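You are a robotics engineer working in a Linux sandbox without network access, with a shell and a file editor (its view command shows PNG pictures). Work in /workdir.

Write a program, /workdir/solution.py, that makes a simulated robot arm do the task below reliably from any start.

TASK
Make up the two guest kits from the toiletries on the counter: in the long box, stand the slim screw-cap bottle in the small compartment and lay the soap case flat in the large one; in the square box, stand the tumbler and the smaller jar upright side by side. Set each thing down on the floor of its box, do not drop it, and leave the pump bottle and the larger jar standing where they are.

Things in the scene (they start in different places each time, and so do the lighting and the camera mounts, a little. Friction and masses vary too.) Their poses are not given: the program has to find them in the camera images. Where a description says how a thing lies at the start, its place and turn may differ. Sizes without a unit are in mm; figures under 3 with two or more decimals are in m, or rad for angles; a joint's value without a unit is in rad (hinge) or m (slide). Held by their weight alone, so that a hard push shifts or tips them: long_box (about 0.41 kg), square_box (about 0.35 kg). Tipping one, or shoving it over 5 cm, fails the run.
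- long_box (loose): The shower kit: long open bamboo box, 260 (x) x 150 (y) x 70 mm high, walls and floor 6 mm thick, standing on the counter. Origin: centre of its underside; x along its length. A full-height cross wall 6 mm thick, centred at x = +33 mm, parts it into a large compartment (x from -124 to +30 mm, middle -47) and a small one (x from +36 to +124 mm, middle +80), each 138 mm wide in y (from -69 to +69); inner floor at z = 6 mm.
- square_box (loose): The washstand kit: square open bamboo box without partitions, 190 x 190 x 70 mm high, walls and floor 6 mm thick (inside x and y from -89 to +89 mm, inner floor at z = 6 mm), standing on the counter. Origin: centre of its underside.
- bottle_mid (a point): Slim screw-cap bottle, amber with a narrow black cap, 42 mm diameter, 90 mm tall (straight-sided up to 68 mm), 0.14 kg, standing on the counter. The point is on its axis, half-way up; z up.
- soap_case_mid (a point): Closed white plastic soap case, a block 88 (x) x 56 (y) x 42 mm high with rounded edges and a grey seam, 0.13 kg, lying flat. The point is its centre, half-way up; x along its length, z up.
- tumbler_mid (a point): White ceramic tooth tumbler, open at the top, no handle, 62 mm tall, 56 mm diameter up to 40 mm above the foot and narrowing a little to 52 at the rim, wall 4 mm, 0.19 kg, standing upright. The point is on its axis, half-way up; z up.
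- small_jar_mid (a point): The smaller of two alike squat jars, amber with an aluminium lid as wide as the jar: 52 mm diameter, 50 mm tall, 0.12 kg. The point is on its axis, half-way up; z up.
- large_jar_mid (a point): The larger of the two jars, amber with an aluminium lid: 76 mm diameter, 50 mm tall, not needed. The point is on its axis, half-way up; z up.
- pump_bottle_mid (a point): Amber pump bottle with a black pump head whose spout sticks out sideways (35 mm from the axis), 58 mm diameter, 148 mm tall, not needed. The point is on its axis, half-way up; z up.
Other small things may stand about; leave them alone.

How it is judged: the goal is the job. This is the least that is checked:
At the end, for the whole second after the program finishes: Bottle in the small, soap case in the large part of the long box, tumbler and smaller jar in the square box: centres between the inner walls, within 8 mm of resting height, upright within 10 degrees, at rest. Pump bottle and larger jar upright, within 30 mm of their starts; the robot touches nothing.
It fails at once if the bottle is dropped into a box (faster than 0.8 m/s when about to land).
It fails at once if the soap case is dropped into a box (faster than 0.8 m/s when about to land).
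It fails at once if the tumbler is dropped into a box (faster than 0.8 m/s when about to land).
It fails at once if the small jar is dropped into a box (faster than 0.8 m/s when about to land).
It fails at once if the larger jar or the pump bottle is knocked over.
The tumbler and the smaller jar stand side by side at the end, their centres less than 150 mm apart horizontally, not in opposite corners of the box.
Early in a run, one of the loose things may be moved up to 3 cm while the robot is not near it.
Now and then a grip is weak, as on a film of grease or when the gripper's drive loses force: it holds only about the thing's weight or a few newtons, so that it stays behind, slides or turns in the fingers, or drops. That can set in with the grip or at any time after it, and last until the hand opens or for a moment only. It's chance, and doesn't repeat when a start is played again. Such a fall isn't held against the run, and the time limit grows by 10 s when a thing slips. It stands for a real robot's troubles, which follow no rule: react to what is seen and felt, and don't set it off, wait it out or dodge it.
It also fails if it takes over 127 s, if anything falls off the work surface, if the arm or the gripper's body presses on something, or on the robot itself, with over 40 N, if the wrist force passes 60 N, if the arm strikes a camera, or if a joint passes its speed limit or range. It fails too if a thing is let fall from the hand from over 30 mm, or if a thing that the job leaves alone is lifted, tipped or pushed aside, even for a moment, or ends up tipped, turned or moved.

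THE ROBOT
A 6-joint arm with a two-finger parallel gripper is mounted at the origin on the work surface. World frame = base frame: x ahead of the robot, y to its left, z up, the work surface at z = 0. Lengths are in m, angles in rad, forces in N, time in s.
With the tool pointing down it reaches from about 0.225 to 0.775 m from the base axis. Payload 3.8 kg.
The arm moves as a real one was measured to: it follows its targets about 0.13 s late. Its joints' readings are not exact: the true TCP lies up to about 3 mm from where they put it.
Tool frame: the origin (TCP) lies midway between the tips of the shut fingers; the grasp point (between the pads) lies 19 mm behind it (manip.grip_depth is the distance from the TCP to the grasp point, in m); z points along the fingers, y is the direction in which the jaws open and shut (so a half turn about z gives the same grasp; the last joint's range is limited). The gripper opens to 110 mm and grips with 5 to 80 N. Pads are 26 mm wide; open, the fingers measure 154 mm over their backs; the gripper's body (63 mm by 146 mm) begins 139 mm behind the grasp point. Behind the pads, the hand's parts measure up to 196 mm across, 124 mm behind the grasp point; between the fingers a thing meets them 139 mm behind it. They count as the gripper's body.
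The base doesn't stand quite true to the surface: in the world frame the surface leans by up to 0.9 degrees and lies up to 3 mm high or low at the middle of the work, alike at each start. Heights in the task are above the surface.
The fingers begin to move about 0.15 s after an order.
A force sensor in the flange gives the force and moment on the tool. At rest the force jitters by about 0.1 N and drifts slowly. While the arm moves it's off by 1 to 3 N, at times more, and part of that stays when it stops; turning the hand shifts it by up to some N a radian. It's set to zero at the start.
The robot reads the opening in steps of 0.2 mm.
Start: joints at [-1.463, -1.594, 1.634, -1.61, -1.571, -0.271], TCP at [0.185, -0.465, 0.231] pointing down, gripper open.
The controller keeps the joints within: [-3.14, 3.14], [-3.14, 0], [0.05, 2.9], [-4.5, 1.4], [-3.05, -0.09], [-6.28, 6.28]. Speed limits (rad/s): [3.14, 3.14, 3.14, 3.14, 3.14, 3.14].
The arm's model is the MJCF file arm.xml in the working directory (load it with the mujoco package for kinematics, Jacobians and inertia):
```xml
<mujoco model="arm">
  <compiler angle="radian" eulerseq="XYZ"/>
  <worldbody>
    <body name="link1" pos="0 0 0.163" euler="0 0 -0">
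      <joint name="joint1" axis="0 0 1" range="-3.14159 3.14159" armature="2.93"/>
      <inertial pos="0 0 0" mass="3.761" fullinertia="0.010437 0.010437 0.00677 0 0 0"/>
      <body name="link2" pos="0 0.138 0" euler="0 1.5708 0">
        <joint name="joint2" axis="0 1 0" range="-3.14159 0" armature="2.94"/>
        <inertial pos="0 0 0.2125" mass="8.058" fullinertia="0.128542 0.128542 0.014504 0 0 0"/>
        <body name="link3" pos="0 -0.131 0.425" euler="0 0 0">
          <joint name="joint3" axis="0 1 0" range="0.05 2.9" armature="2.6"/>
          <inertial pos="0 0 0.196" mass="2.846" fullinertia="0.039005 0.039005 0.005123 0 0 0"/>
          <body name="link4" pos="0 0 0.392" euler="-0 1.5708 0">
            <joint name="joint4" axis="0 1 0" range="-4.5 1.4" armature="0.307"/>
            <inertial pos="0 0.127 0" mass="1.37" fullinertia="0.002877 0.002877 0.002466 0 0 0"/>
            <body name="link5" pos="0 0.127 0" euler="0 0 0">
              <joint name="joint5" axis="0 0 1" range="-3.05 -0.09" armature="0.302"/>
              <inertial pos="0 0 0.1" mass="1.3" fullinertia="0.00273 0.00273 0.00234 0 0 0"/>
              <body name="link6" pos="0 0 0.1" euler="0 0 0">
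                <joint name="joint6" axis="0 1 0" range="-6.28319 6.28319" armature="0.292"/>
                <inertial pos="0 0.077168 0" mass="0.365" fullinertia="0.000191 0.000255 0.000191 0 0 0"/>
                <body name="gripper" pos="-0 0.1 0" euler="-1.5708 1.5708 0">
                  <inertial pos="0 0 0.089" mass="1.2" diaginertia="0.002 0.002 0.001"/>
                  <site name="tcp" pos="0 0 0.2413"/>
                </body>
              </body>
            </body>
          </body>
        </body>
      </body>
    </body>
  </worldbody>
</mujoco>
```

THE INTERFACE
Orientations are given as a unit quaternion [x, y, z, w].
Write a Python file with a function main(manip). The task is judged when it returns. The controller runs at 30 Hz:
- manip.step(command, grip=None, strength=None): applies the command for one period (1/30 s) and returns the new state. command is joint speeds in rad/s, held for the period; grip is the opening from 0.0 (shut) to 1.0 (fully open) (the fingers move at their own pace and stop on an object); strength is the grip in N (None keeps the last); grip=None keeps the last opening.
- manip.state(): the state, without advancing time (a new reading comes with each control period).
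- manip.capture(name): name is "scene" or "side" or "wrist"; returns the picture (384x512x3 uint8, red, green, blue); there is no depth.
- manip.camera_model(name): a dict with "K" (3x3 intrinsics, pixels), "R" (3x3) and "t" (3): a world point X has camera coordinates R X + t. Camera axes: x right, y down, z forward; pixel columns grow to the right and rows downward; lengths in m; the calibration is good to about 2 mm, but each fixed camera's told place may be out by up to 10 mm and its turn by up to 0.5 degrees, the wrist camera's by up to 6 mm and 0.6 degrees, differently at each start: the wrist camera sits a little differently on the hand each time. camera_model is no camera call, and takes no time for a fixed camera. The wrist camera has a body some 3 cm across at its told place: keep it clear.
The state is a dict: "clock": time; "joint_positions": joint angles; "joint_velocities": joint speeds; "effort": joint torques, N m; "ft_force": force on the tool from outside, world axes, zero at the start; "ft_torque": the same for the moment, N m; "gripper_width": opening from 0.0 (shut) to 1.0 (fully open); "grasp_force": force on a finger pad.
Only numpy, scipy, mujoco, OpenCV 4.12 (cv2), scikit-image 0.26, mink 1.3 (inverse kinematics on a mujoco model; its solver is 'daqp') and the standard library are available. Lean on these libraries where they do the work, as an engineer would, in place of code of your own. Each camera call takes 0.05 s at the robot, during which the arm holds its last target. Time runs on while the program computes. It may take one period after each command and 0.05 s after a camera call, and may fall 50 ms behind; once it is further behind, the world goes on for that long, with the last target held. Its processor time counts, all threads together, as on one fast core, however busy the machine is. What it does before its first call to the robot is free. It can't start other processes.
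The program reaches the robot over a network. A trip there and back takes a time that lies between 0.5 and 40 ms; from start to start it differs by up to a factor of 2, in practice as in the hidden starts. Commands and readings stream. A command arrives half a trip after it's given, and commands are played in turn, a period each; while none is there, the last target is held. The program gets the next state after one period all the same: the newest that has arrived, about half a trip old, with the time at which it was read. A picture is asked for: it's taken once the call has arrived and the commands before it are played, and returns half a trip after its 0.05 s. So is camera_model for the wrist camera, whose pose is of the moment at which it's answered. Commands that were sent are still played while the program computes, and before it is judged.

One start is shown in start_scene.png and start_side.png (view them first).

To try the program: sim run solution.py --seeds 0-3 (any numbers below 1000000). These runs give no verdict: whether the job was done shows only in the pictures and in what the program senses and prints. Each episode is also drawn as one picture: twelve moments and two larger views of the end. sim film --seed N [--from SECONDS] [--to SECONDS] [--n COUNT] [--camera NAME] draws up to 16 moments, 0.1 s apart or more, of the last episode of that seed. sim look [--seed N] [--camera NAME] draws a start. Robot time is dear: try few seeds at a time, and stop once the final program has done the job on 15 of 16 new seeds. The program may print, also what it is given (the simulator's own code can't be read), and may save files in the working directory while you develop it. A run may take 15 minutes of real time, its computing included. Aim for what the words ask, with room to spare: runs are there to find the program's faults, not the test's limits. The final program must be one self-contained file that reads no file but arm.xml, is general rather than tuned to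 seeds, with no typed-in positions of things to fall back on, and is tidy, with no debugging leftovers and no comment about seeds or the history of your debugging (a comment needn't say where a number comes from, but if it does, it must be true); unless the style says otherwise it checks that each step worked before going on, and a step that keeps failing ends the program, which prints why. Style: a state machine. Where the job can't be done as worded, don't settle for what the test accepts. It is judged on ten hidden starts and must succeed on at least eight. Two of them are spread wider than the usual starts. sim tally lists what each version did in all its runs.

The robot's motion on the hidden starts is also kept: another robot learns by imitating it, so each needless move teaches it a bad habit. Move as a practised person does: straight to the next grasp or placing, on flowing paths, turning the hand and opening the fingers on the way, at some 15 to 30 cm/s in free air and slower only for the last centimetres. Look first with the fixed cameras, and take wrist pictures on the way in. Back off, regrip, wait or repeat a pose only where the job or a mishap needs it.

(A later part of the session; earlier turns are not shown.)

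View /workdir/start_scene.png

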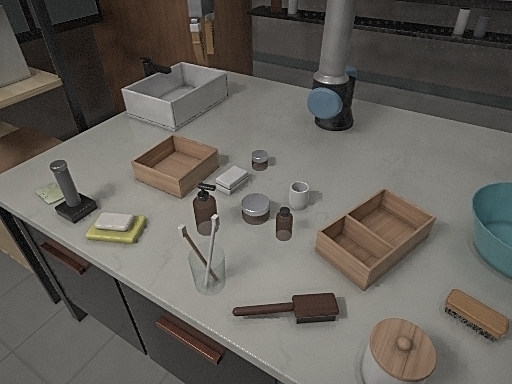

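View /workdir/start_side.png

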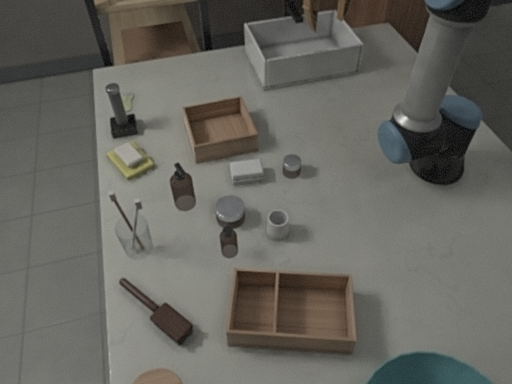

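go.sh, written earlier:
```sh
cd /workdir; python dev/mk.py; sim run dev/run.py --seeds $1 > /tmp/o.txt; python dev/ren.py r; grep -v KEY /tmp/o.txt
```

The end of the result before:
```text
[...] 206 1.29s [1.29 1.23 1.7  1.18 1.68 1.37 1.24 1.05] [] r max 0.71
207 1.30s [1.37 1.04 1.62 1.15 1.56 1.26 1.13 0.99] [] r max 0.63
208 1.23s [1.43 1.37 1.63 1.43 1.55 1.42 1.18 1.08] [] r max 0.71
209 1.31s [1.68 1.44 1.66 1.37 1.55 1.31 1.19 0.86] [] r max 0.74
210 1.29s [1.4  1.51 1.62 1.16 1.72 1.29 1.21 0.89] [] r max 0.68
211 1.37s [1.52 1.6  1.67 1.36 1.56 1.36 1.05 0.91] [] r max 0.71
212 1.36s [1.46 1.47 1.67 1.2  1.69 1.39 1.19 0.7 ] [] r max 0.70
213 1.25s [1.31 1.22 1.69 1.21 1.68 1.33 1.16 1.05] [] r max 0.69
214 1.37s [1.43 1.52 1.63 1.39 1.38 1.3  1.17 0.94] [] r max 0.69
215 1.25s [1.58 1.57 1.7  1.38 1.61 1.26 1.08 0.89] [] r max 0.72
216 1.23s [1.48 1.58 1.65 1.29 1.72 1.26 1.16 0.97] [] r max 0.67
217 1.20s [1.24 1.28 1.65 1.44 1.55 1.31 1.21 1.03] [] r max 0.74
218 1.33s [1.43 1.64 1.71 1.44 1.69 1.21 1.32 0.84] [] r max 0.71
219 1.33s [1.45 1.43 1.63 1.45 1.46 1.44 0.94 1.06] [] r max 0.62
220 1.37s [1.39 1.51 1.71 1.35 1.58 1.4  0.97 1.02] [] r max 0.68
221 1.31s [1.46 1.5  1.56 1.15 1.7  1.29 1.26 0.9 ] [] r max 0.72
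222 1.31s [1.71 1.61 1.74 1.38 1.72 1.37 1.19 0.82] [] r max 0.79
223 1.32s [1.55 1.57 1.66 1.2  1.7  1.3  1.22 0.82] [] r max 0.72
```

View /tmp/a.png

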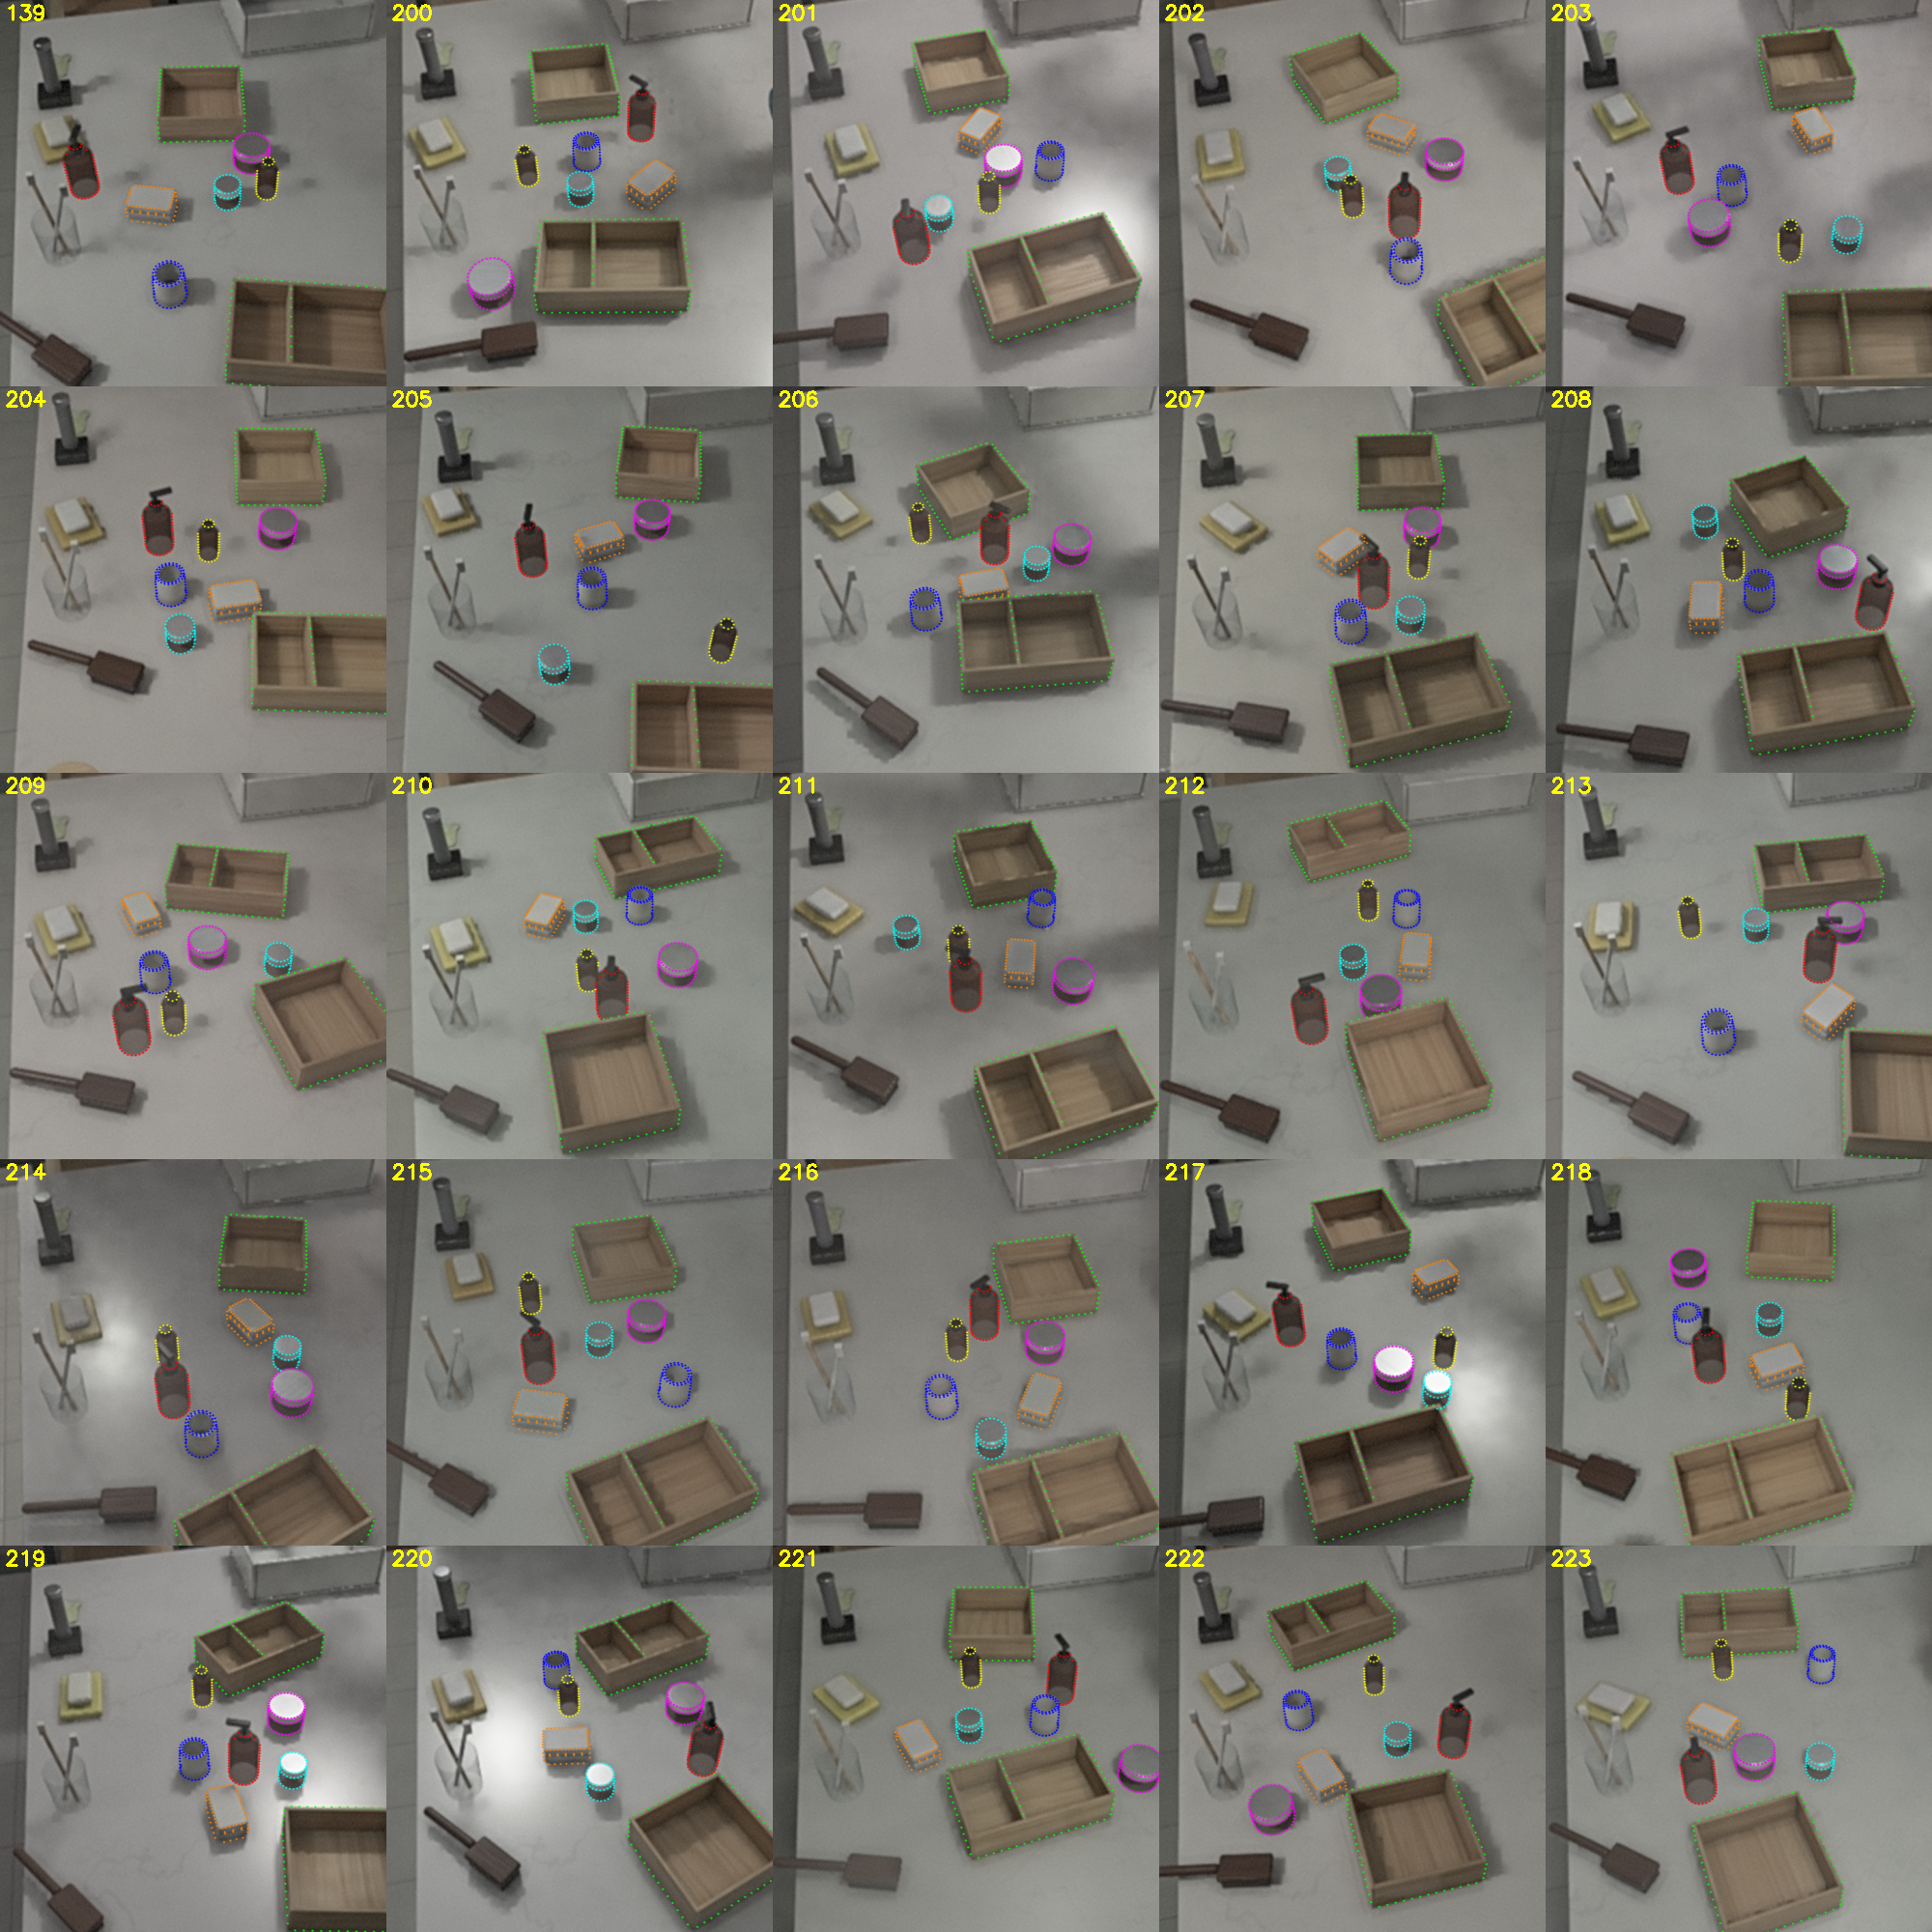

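```bash
cd /workdir; sed -i 's/if score > {"tumbler": 0.5, "soap case": 0.6}.get(name, 0.85):/if score > (0.85 if name in AMBER_THINGS else 0.5 if name == "tumbler" else 0.6):/' solution.py; python dev/t14.py | tail -1; awk 'length>120{print FNR}' solution.py; sim run solution.py --seeds 140-143 | grep -v drawn; python dev/ends.py 140 141 142 143; sim tally | tail -1
```

View /tmp/ends.png

```text
max change mm [0.033 0.033 0.042 0.04  0.046 0.027 0.055 0.256] [array([ 0.521, -0.022]), array([ 0.719, -0.047])] [np.float64(1.0222348201223932), np.float64(0.5389548486803053)]
seed 140: ran (30.88 s, 1.63 s of it while the program computed)
  peaks (forces smoothed over 0.04 s; joint_speed as a share of its limit): {'wrist_N': 13.52, 'joint_speed': 0.45}
  printed:
    Both kits are made up.
seed 141: ran (34.32 s, 1.58 s of it while the program computed)
  peaks (forces smoothed over 0.04 s; joint_speed as a share of its limit): {'wrist_N': 14.8, 'joint_speed': 0.39}
  printed:
    18.2 s, bottle: the grip went weak
    Both kits are made up.
seed 142: ran (34.28 s, 1.64 s of it while the program computed)
  peaks (forces smoothed over 0.04 s; joint_speed as a share of its limit): {'wrist_N': 14.94, 'joint_speed': 0.31}
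  printed:
    24.4 s, soap case: the grip went weak
    26.2 s, soap case: the grip went weak
    Both kits are made up.
seed 143: ran (31.18 s, 1.52 s of it while the program computed)
  peaks (forces smoothed over 0.04 s; joint_speed as a share of its limit): {'wrist_N': 14.31, 'joint_speed': 0.48}
  printed:
    Both kits are made up.
4 run
version 23, solution.py as it stands: 4 runs, on seeds 140-143; peak wrist force 15 N, highest fall 0 mm, largest shift of a thing to be left alone 0 mm
```

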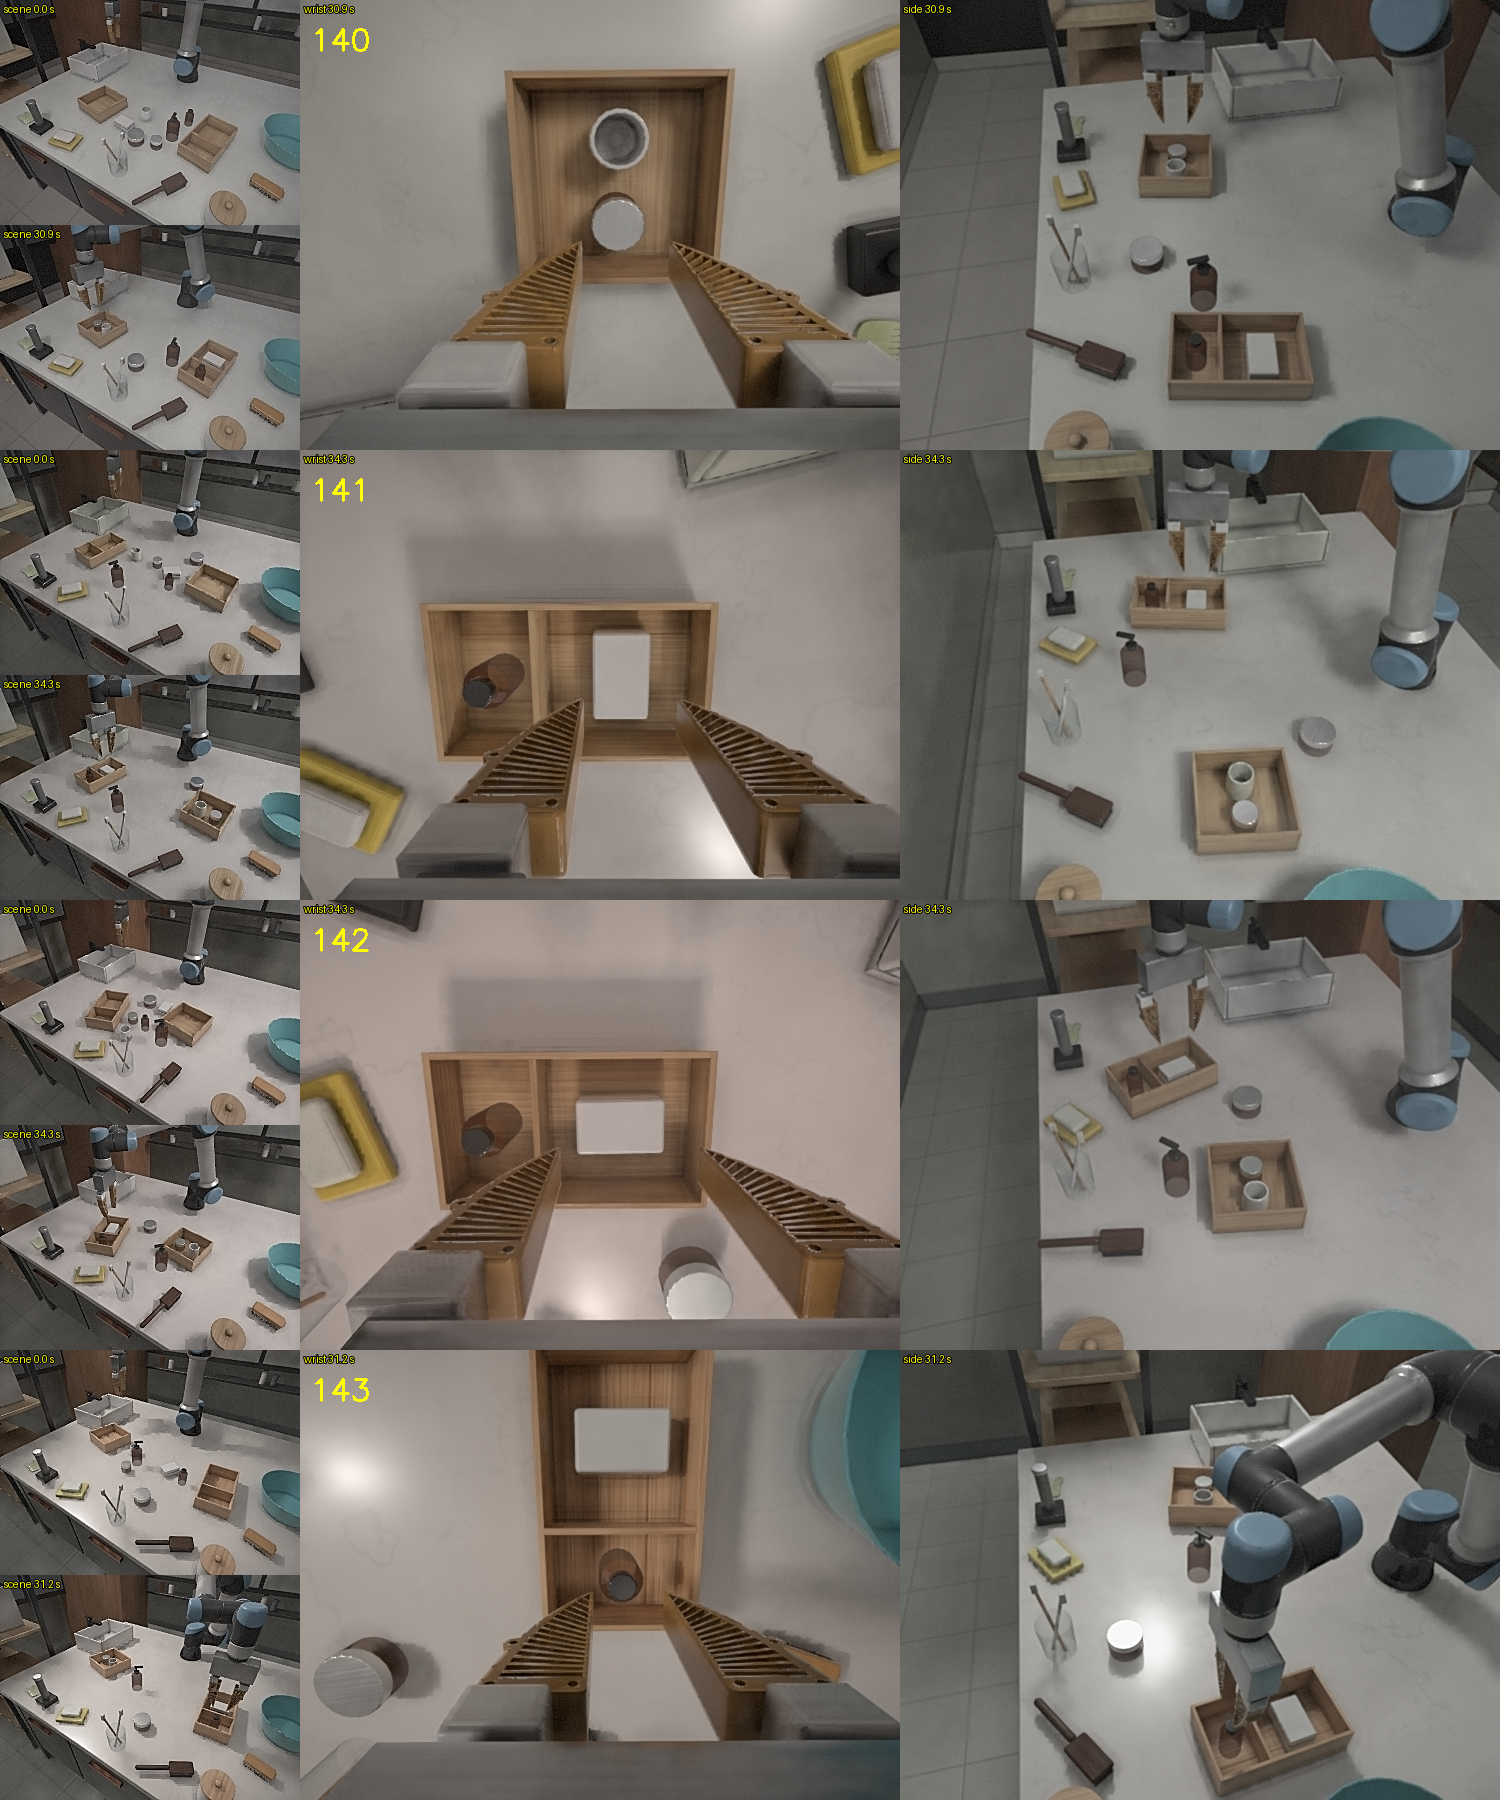

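```bash
cd /workdir; sim run solution.py --seeds 144-147 | grep -v drawn; python dev/ends.py 144 145 146 147; sim tally | tail -1
```

View /tmp/ends.png

```text
seed 144: ran (31.12 s, 1.53 s of it while the program computed)
  peaks (forces smoothed over 0.04 s; joint_speed as a share of its limit): {'wrist_N': 18.84, 'joint_speed': 0.46}
  printed:
    Both kits are made up.
seed 145: ran (33.11 s, 1.59 s of it while the program computed)
  peaks (forces smoothed over 0.04 s; joint_speed as a share of its limit): {'wrist_N': 12.19, 'joint_speed': 0.22}
  printed:
    Both kits are made up.
seed 146: ran (33.12 s, 1.63 s of it while the program computed)
  peaks (forces smoothed over 0.04 s; joint_speed as a share of its limit): {'wrist_N': 16.89, 'joint_speed': 0.23}
  printed:
    Both kits are made up.
seed 147: ran (33.47 s, 1.67 s of it while the program computed)
  peaks (forces smoothed over 0.04 s; joint_speed as a share of its limit): {'wrist_N': 12.58, 'joint_speed': 0.19}
  printed:
    Both kits are made up.
4 run
version 23, solution.py as it stands: 8 runs, on seeds 140-147; peak wrist force 19 N, highest fall 0 mm, largest shift of a thing to be left alone 0 mm
```

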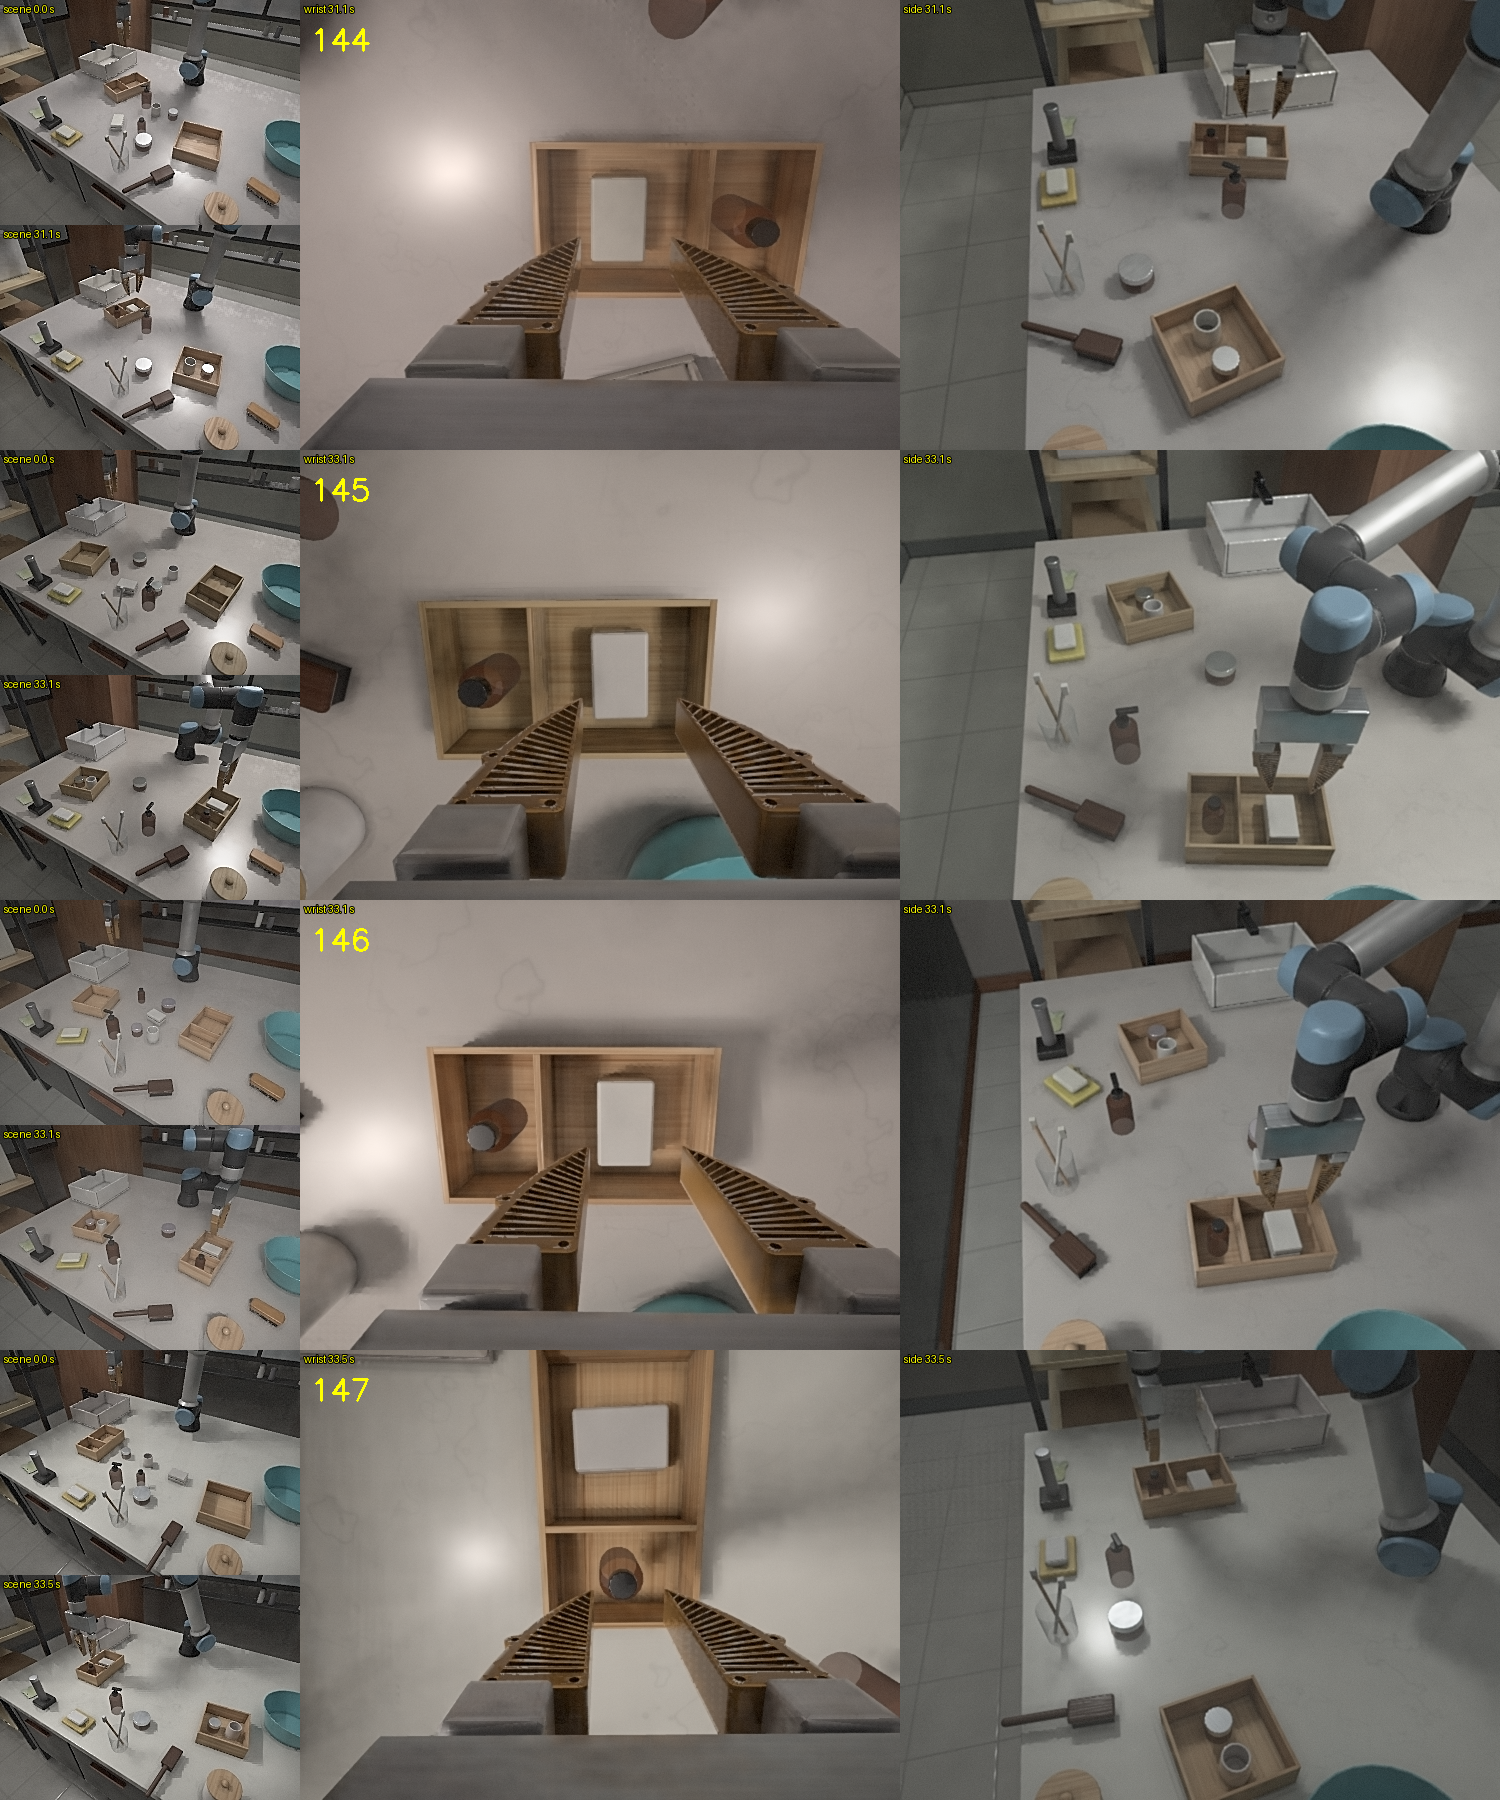

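```bash
cd /workdir; sim run solution.py --seeds 148-151 | grep -v drawn; python dev/ends.py 148 149 150 151; sim tally | tail -1
```

View /tmp/ends.png

```text
seed 148: ran (34.79 s, 1.74 s of it while the program computed)
  peaks (forces smoothed over 0.04 s; joint_speed as a share of its limit): {'wrist_N': 17.99, 'joint_speed': 0.55}
  printed:
    29.8 s, bottle: the hand met something
    Both kits are made up.
seed 149: ran (32.77 s, 1.78 s of it while the program computed)
  peaks (forces smoothed over 0.04 s; joint_speed as a share of its limit): {'wrist_N': 16.29, 'joint_speed': 0.42}
  printed:
    Both kits are made up.
seed 150: ran (35.93 s, 1.76 s of it while the program computed)
  peaks (forces smoothed over 0.04 s; joint_speed as a share of its limit): {'wrist_N': 10.96, 'joint_speed': 0.29}
  printed:
    13.3 s, tumbler: the grip went weak
    15.8 s, tumbler: the grip went weak
    Both kits are made up.
seed 151: ran (31.63 s, 1.57 s of it while the program computed)
  peaks (forces smoothed over 0.04 s; joint_speed as a share of its limit): {'wrist_N': 16.47, 'joint_speed': 0.5}
  printed:
    12.2 s, tumbler: the grip went weak
    Both kits are made up.
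4 run
version 23, solution.py as it stands: 12 runs, on seeds 140-151; peak wrist force 19 N, highest fall 0 mm, largest shift of a thing to be left alone 0 mm
```

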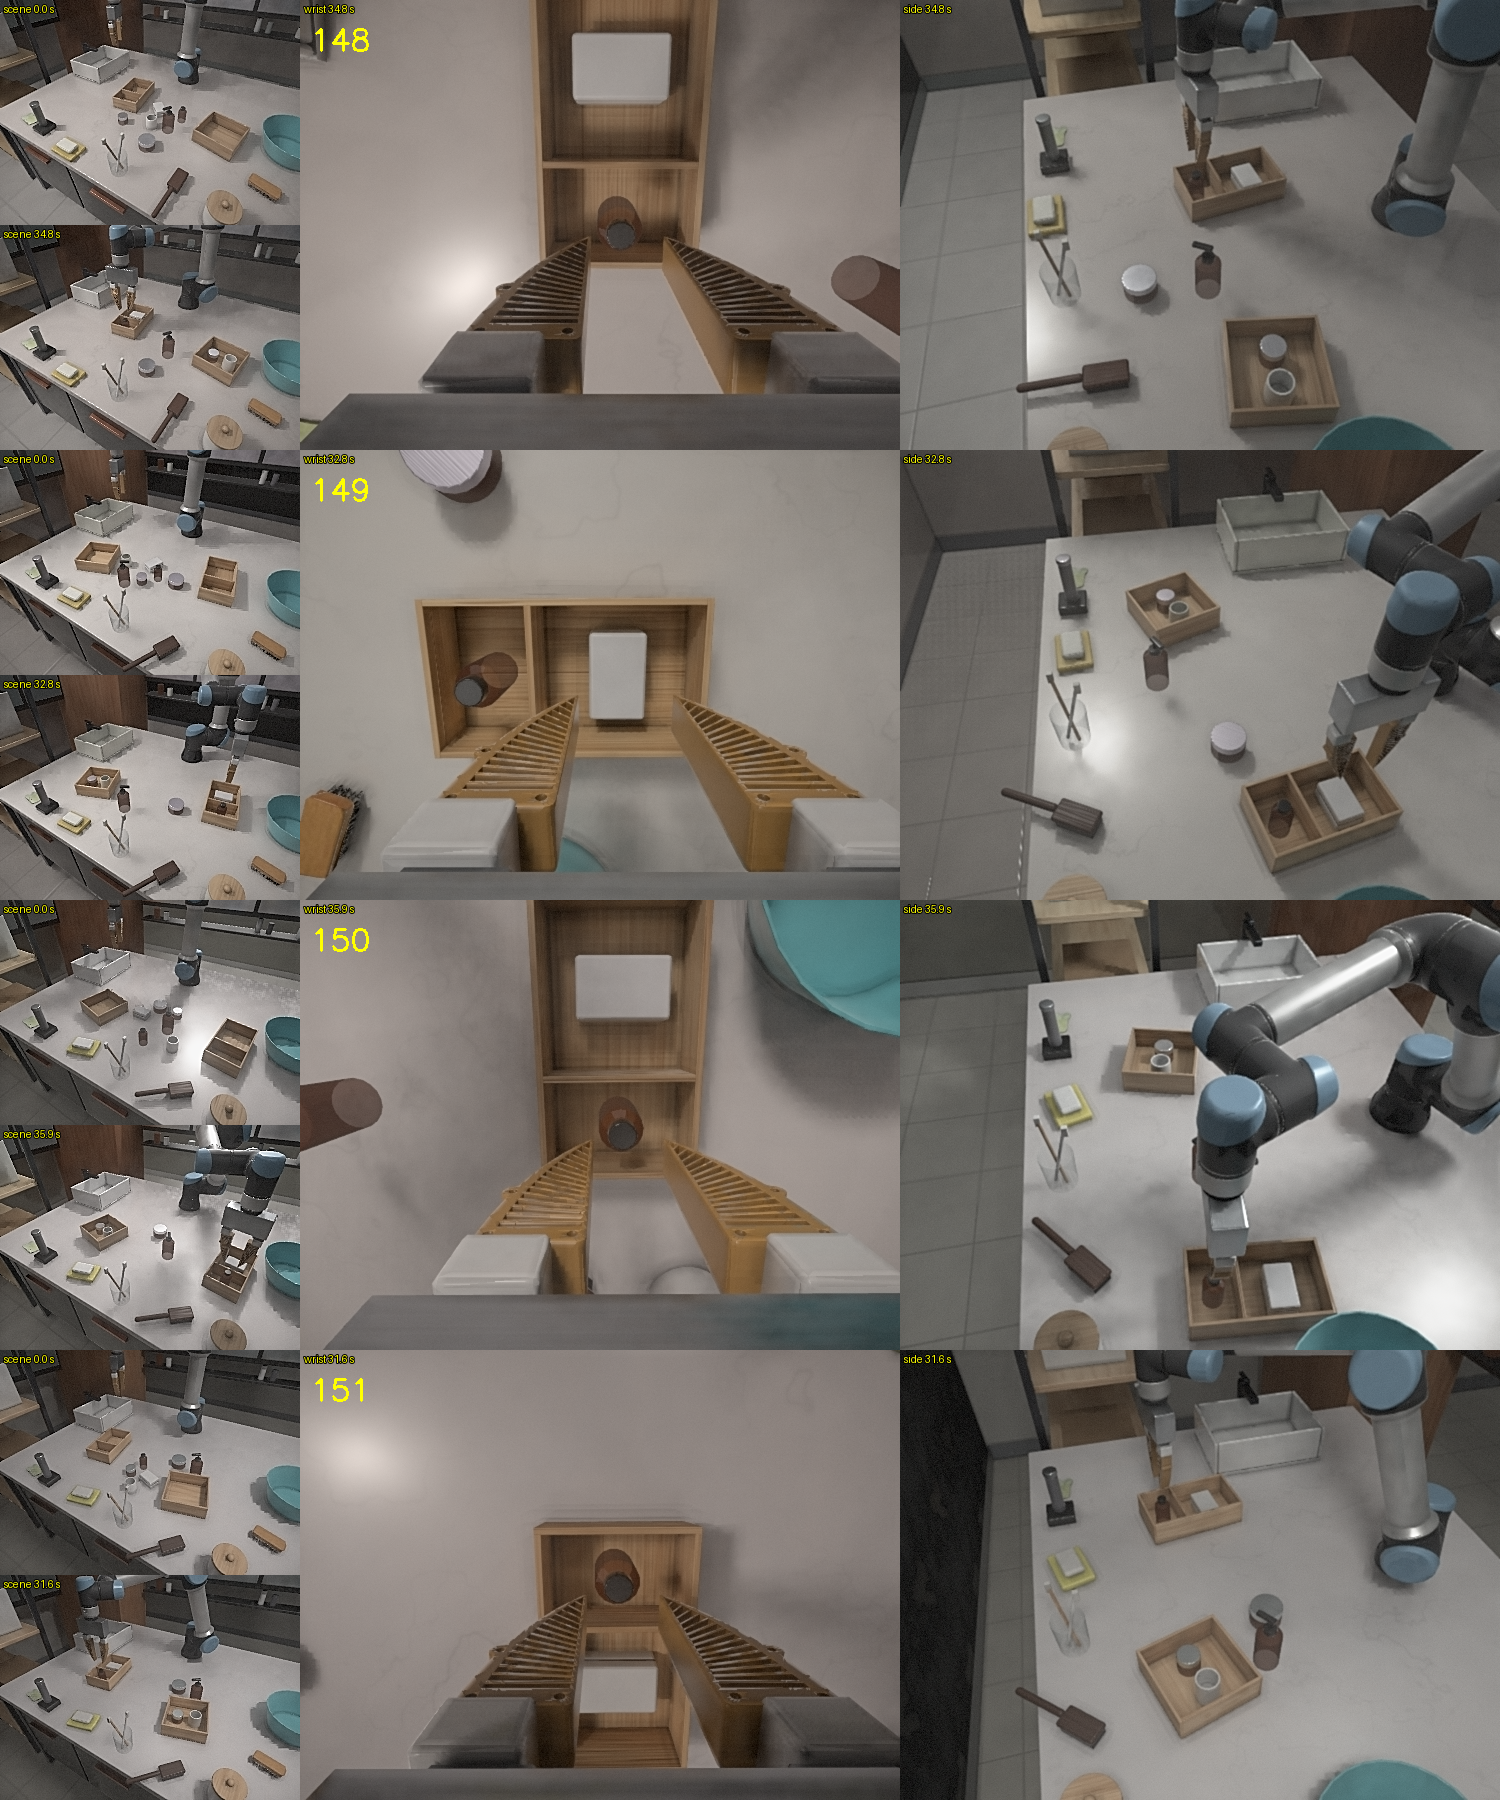

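```bash
cd /workdir; sim film --seed 148 --from 28.4 --to 31.4 --n 16 --camera wrist;  sim film --seed 148 --from 28.9 --to 30.3 --n 8 --camera side
```

View /workdir/pics/part_6_148.png

View /workdir/pics/part_7_148.png

```text
picture: /workdir/pics/part_6_148.png
picture: /workdir/pics/part_7_148.png
```

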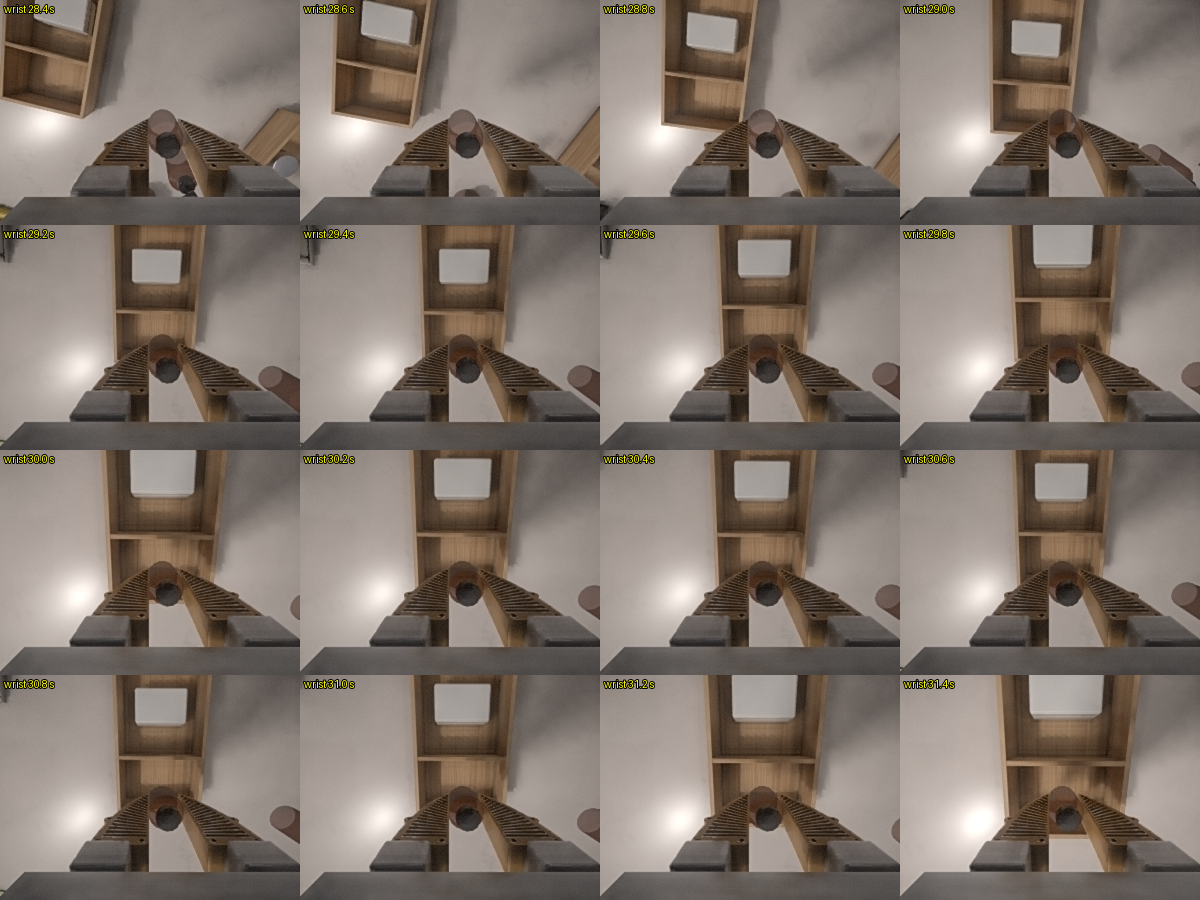

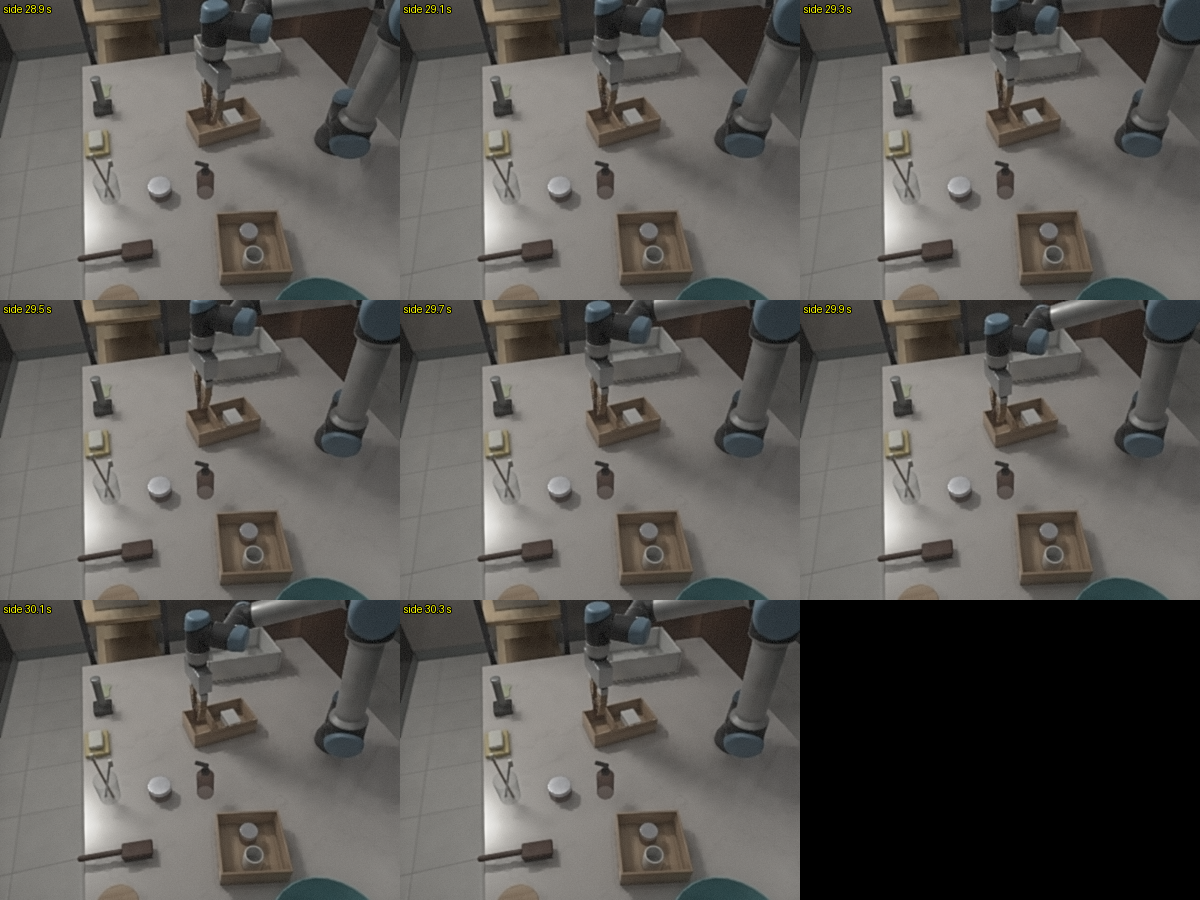

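```bash
cd /workdir; cp solution.py dev/sol_v23.py; bash dev/go.sh 148-148; cat > /tmp/k.py <<'EOF'
import sys; sys.path.insert(0,'dev')
from t1 import *
ims=[]
for r in load(148)['pics']:
    if 'things2' in r and r['camera']=='wrist' and r['state']!='release':
        a,b=r['things']['long box'],r['things2']['long box']; print(r['state'],round(r['clock'],1),r['name'],a.xy,b.xy,round(b.yaw,3),r['scores'].get('long box'))
        if 'long box' in r['scores']:
            im=draw(*restore(r,True),1); cv2.putText(im,'%.1f'%r['clock'],(5,20),0,.7,(0,255,255),2); ims.append(im)
ims+=[0*ims[0]]*(-len(ims)%3); cv2.imwrite('/tmp/a.png',np.vstack([np.hstack(ims[i:i+3]) for i in range(0,len(ims),3)]))
EOF
python /tmp/k.py
```

View /tmp/a.png

```text
seed 148: ran (32.69 s, 1.42 s of it while the program computed)
  peaks (forces smoothed over 0.04 s; joint_speed as a share of its limit): {'wrist_N': 16.15, 'joint_speed': 0.55}
  printed:
    Both kits are made up.
seed 148 drawn, picture: /workdir/pics/film_124_148.png
1 run
approach 4.1 small jar [ 0.397 -0.201] [ 0.395 -0.188] 0.122 1.6713251378159901
carry 7.7 small jar [ 0.395 -0.188] [ 0.396 -0.188] 0.121 None
approach 11.5 soap case [ 0.396 -0.188] [ 0.396 -0.188] 0.119 1.6014342101507135
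carry 14.5 soap case [ 0.396 -0.188] [ 0.396 -0.187] 0.118 1.8621607911950686
approach 17.9 tumbler [ 0.396 -0.187] [ 0.397 -0.197] 0.127 1.5360185572306104
carry 21.9 tumbler [ 0.397 -0.197] [ 0.397 -0.197] 0.126 None
approach 25.4 bottle [ 0.397 -0.197] [ 0.398 -0.197] 0.126 None
carry 28.5 bottle [ 0.398 -0.197] [ 0.396 -0.188] 0.124 1.7942914279660367
```

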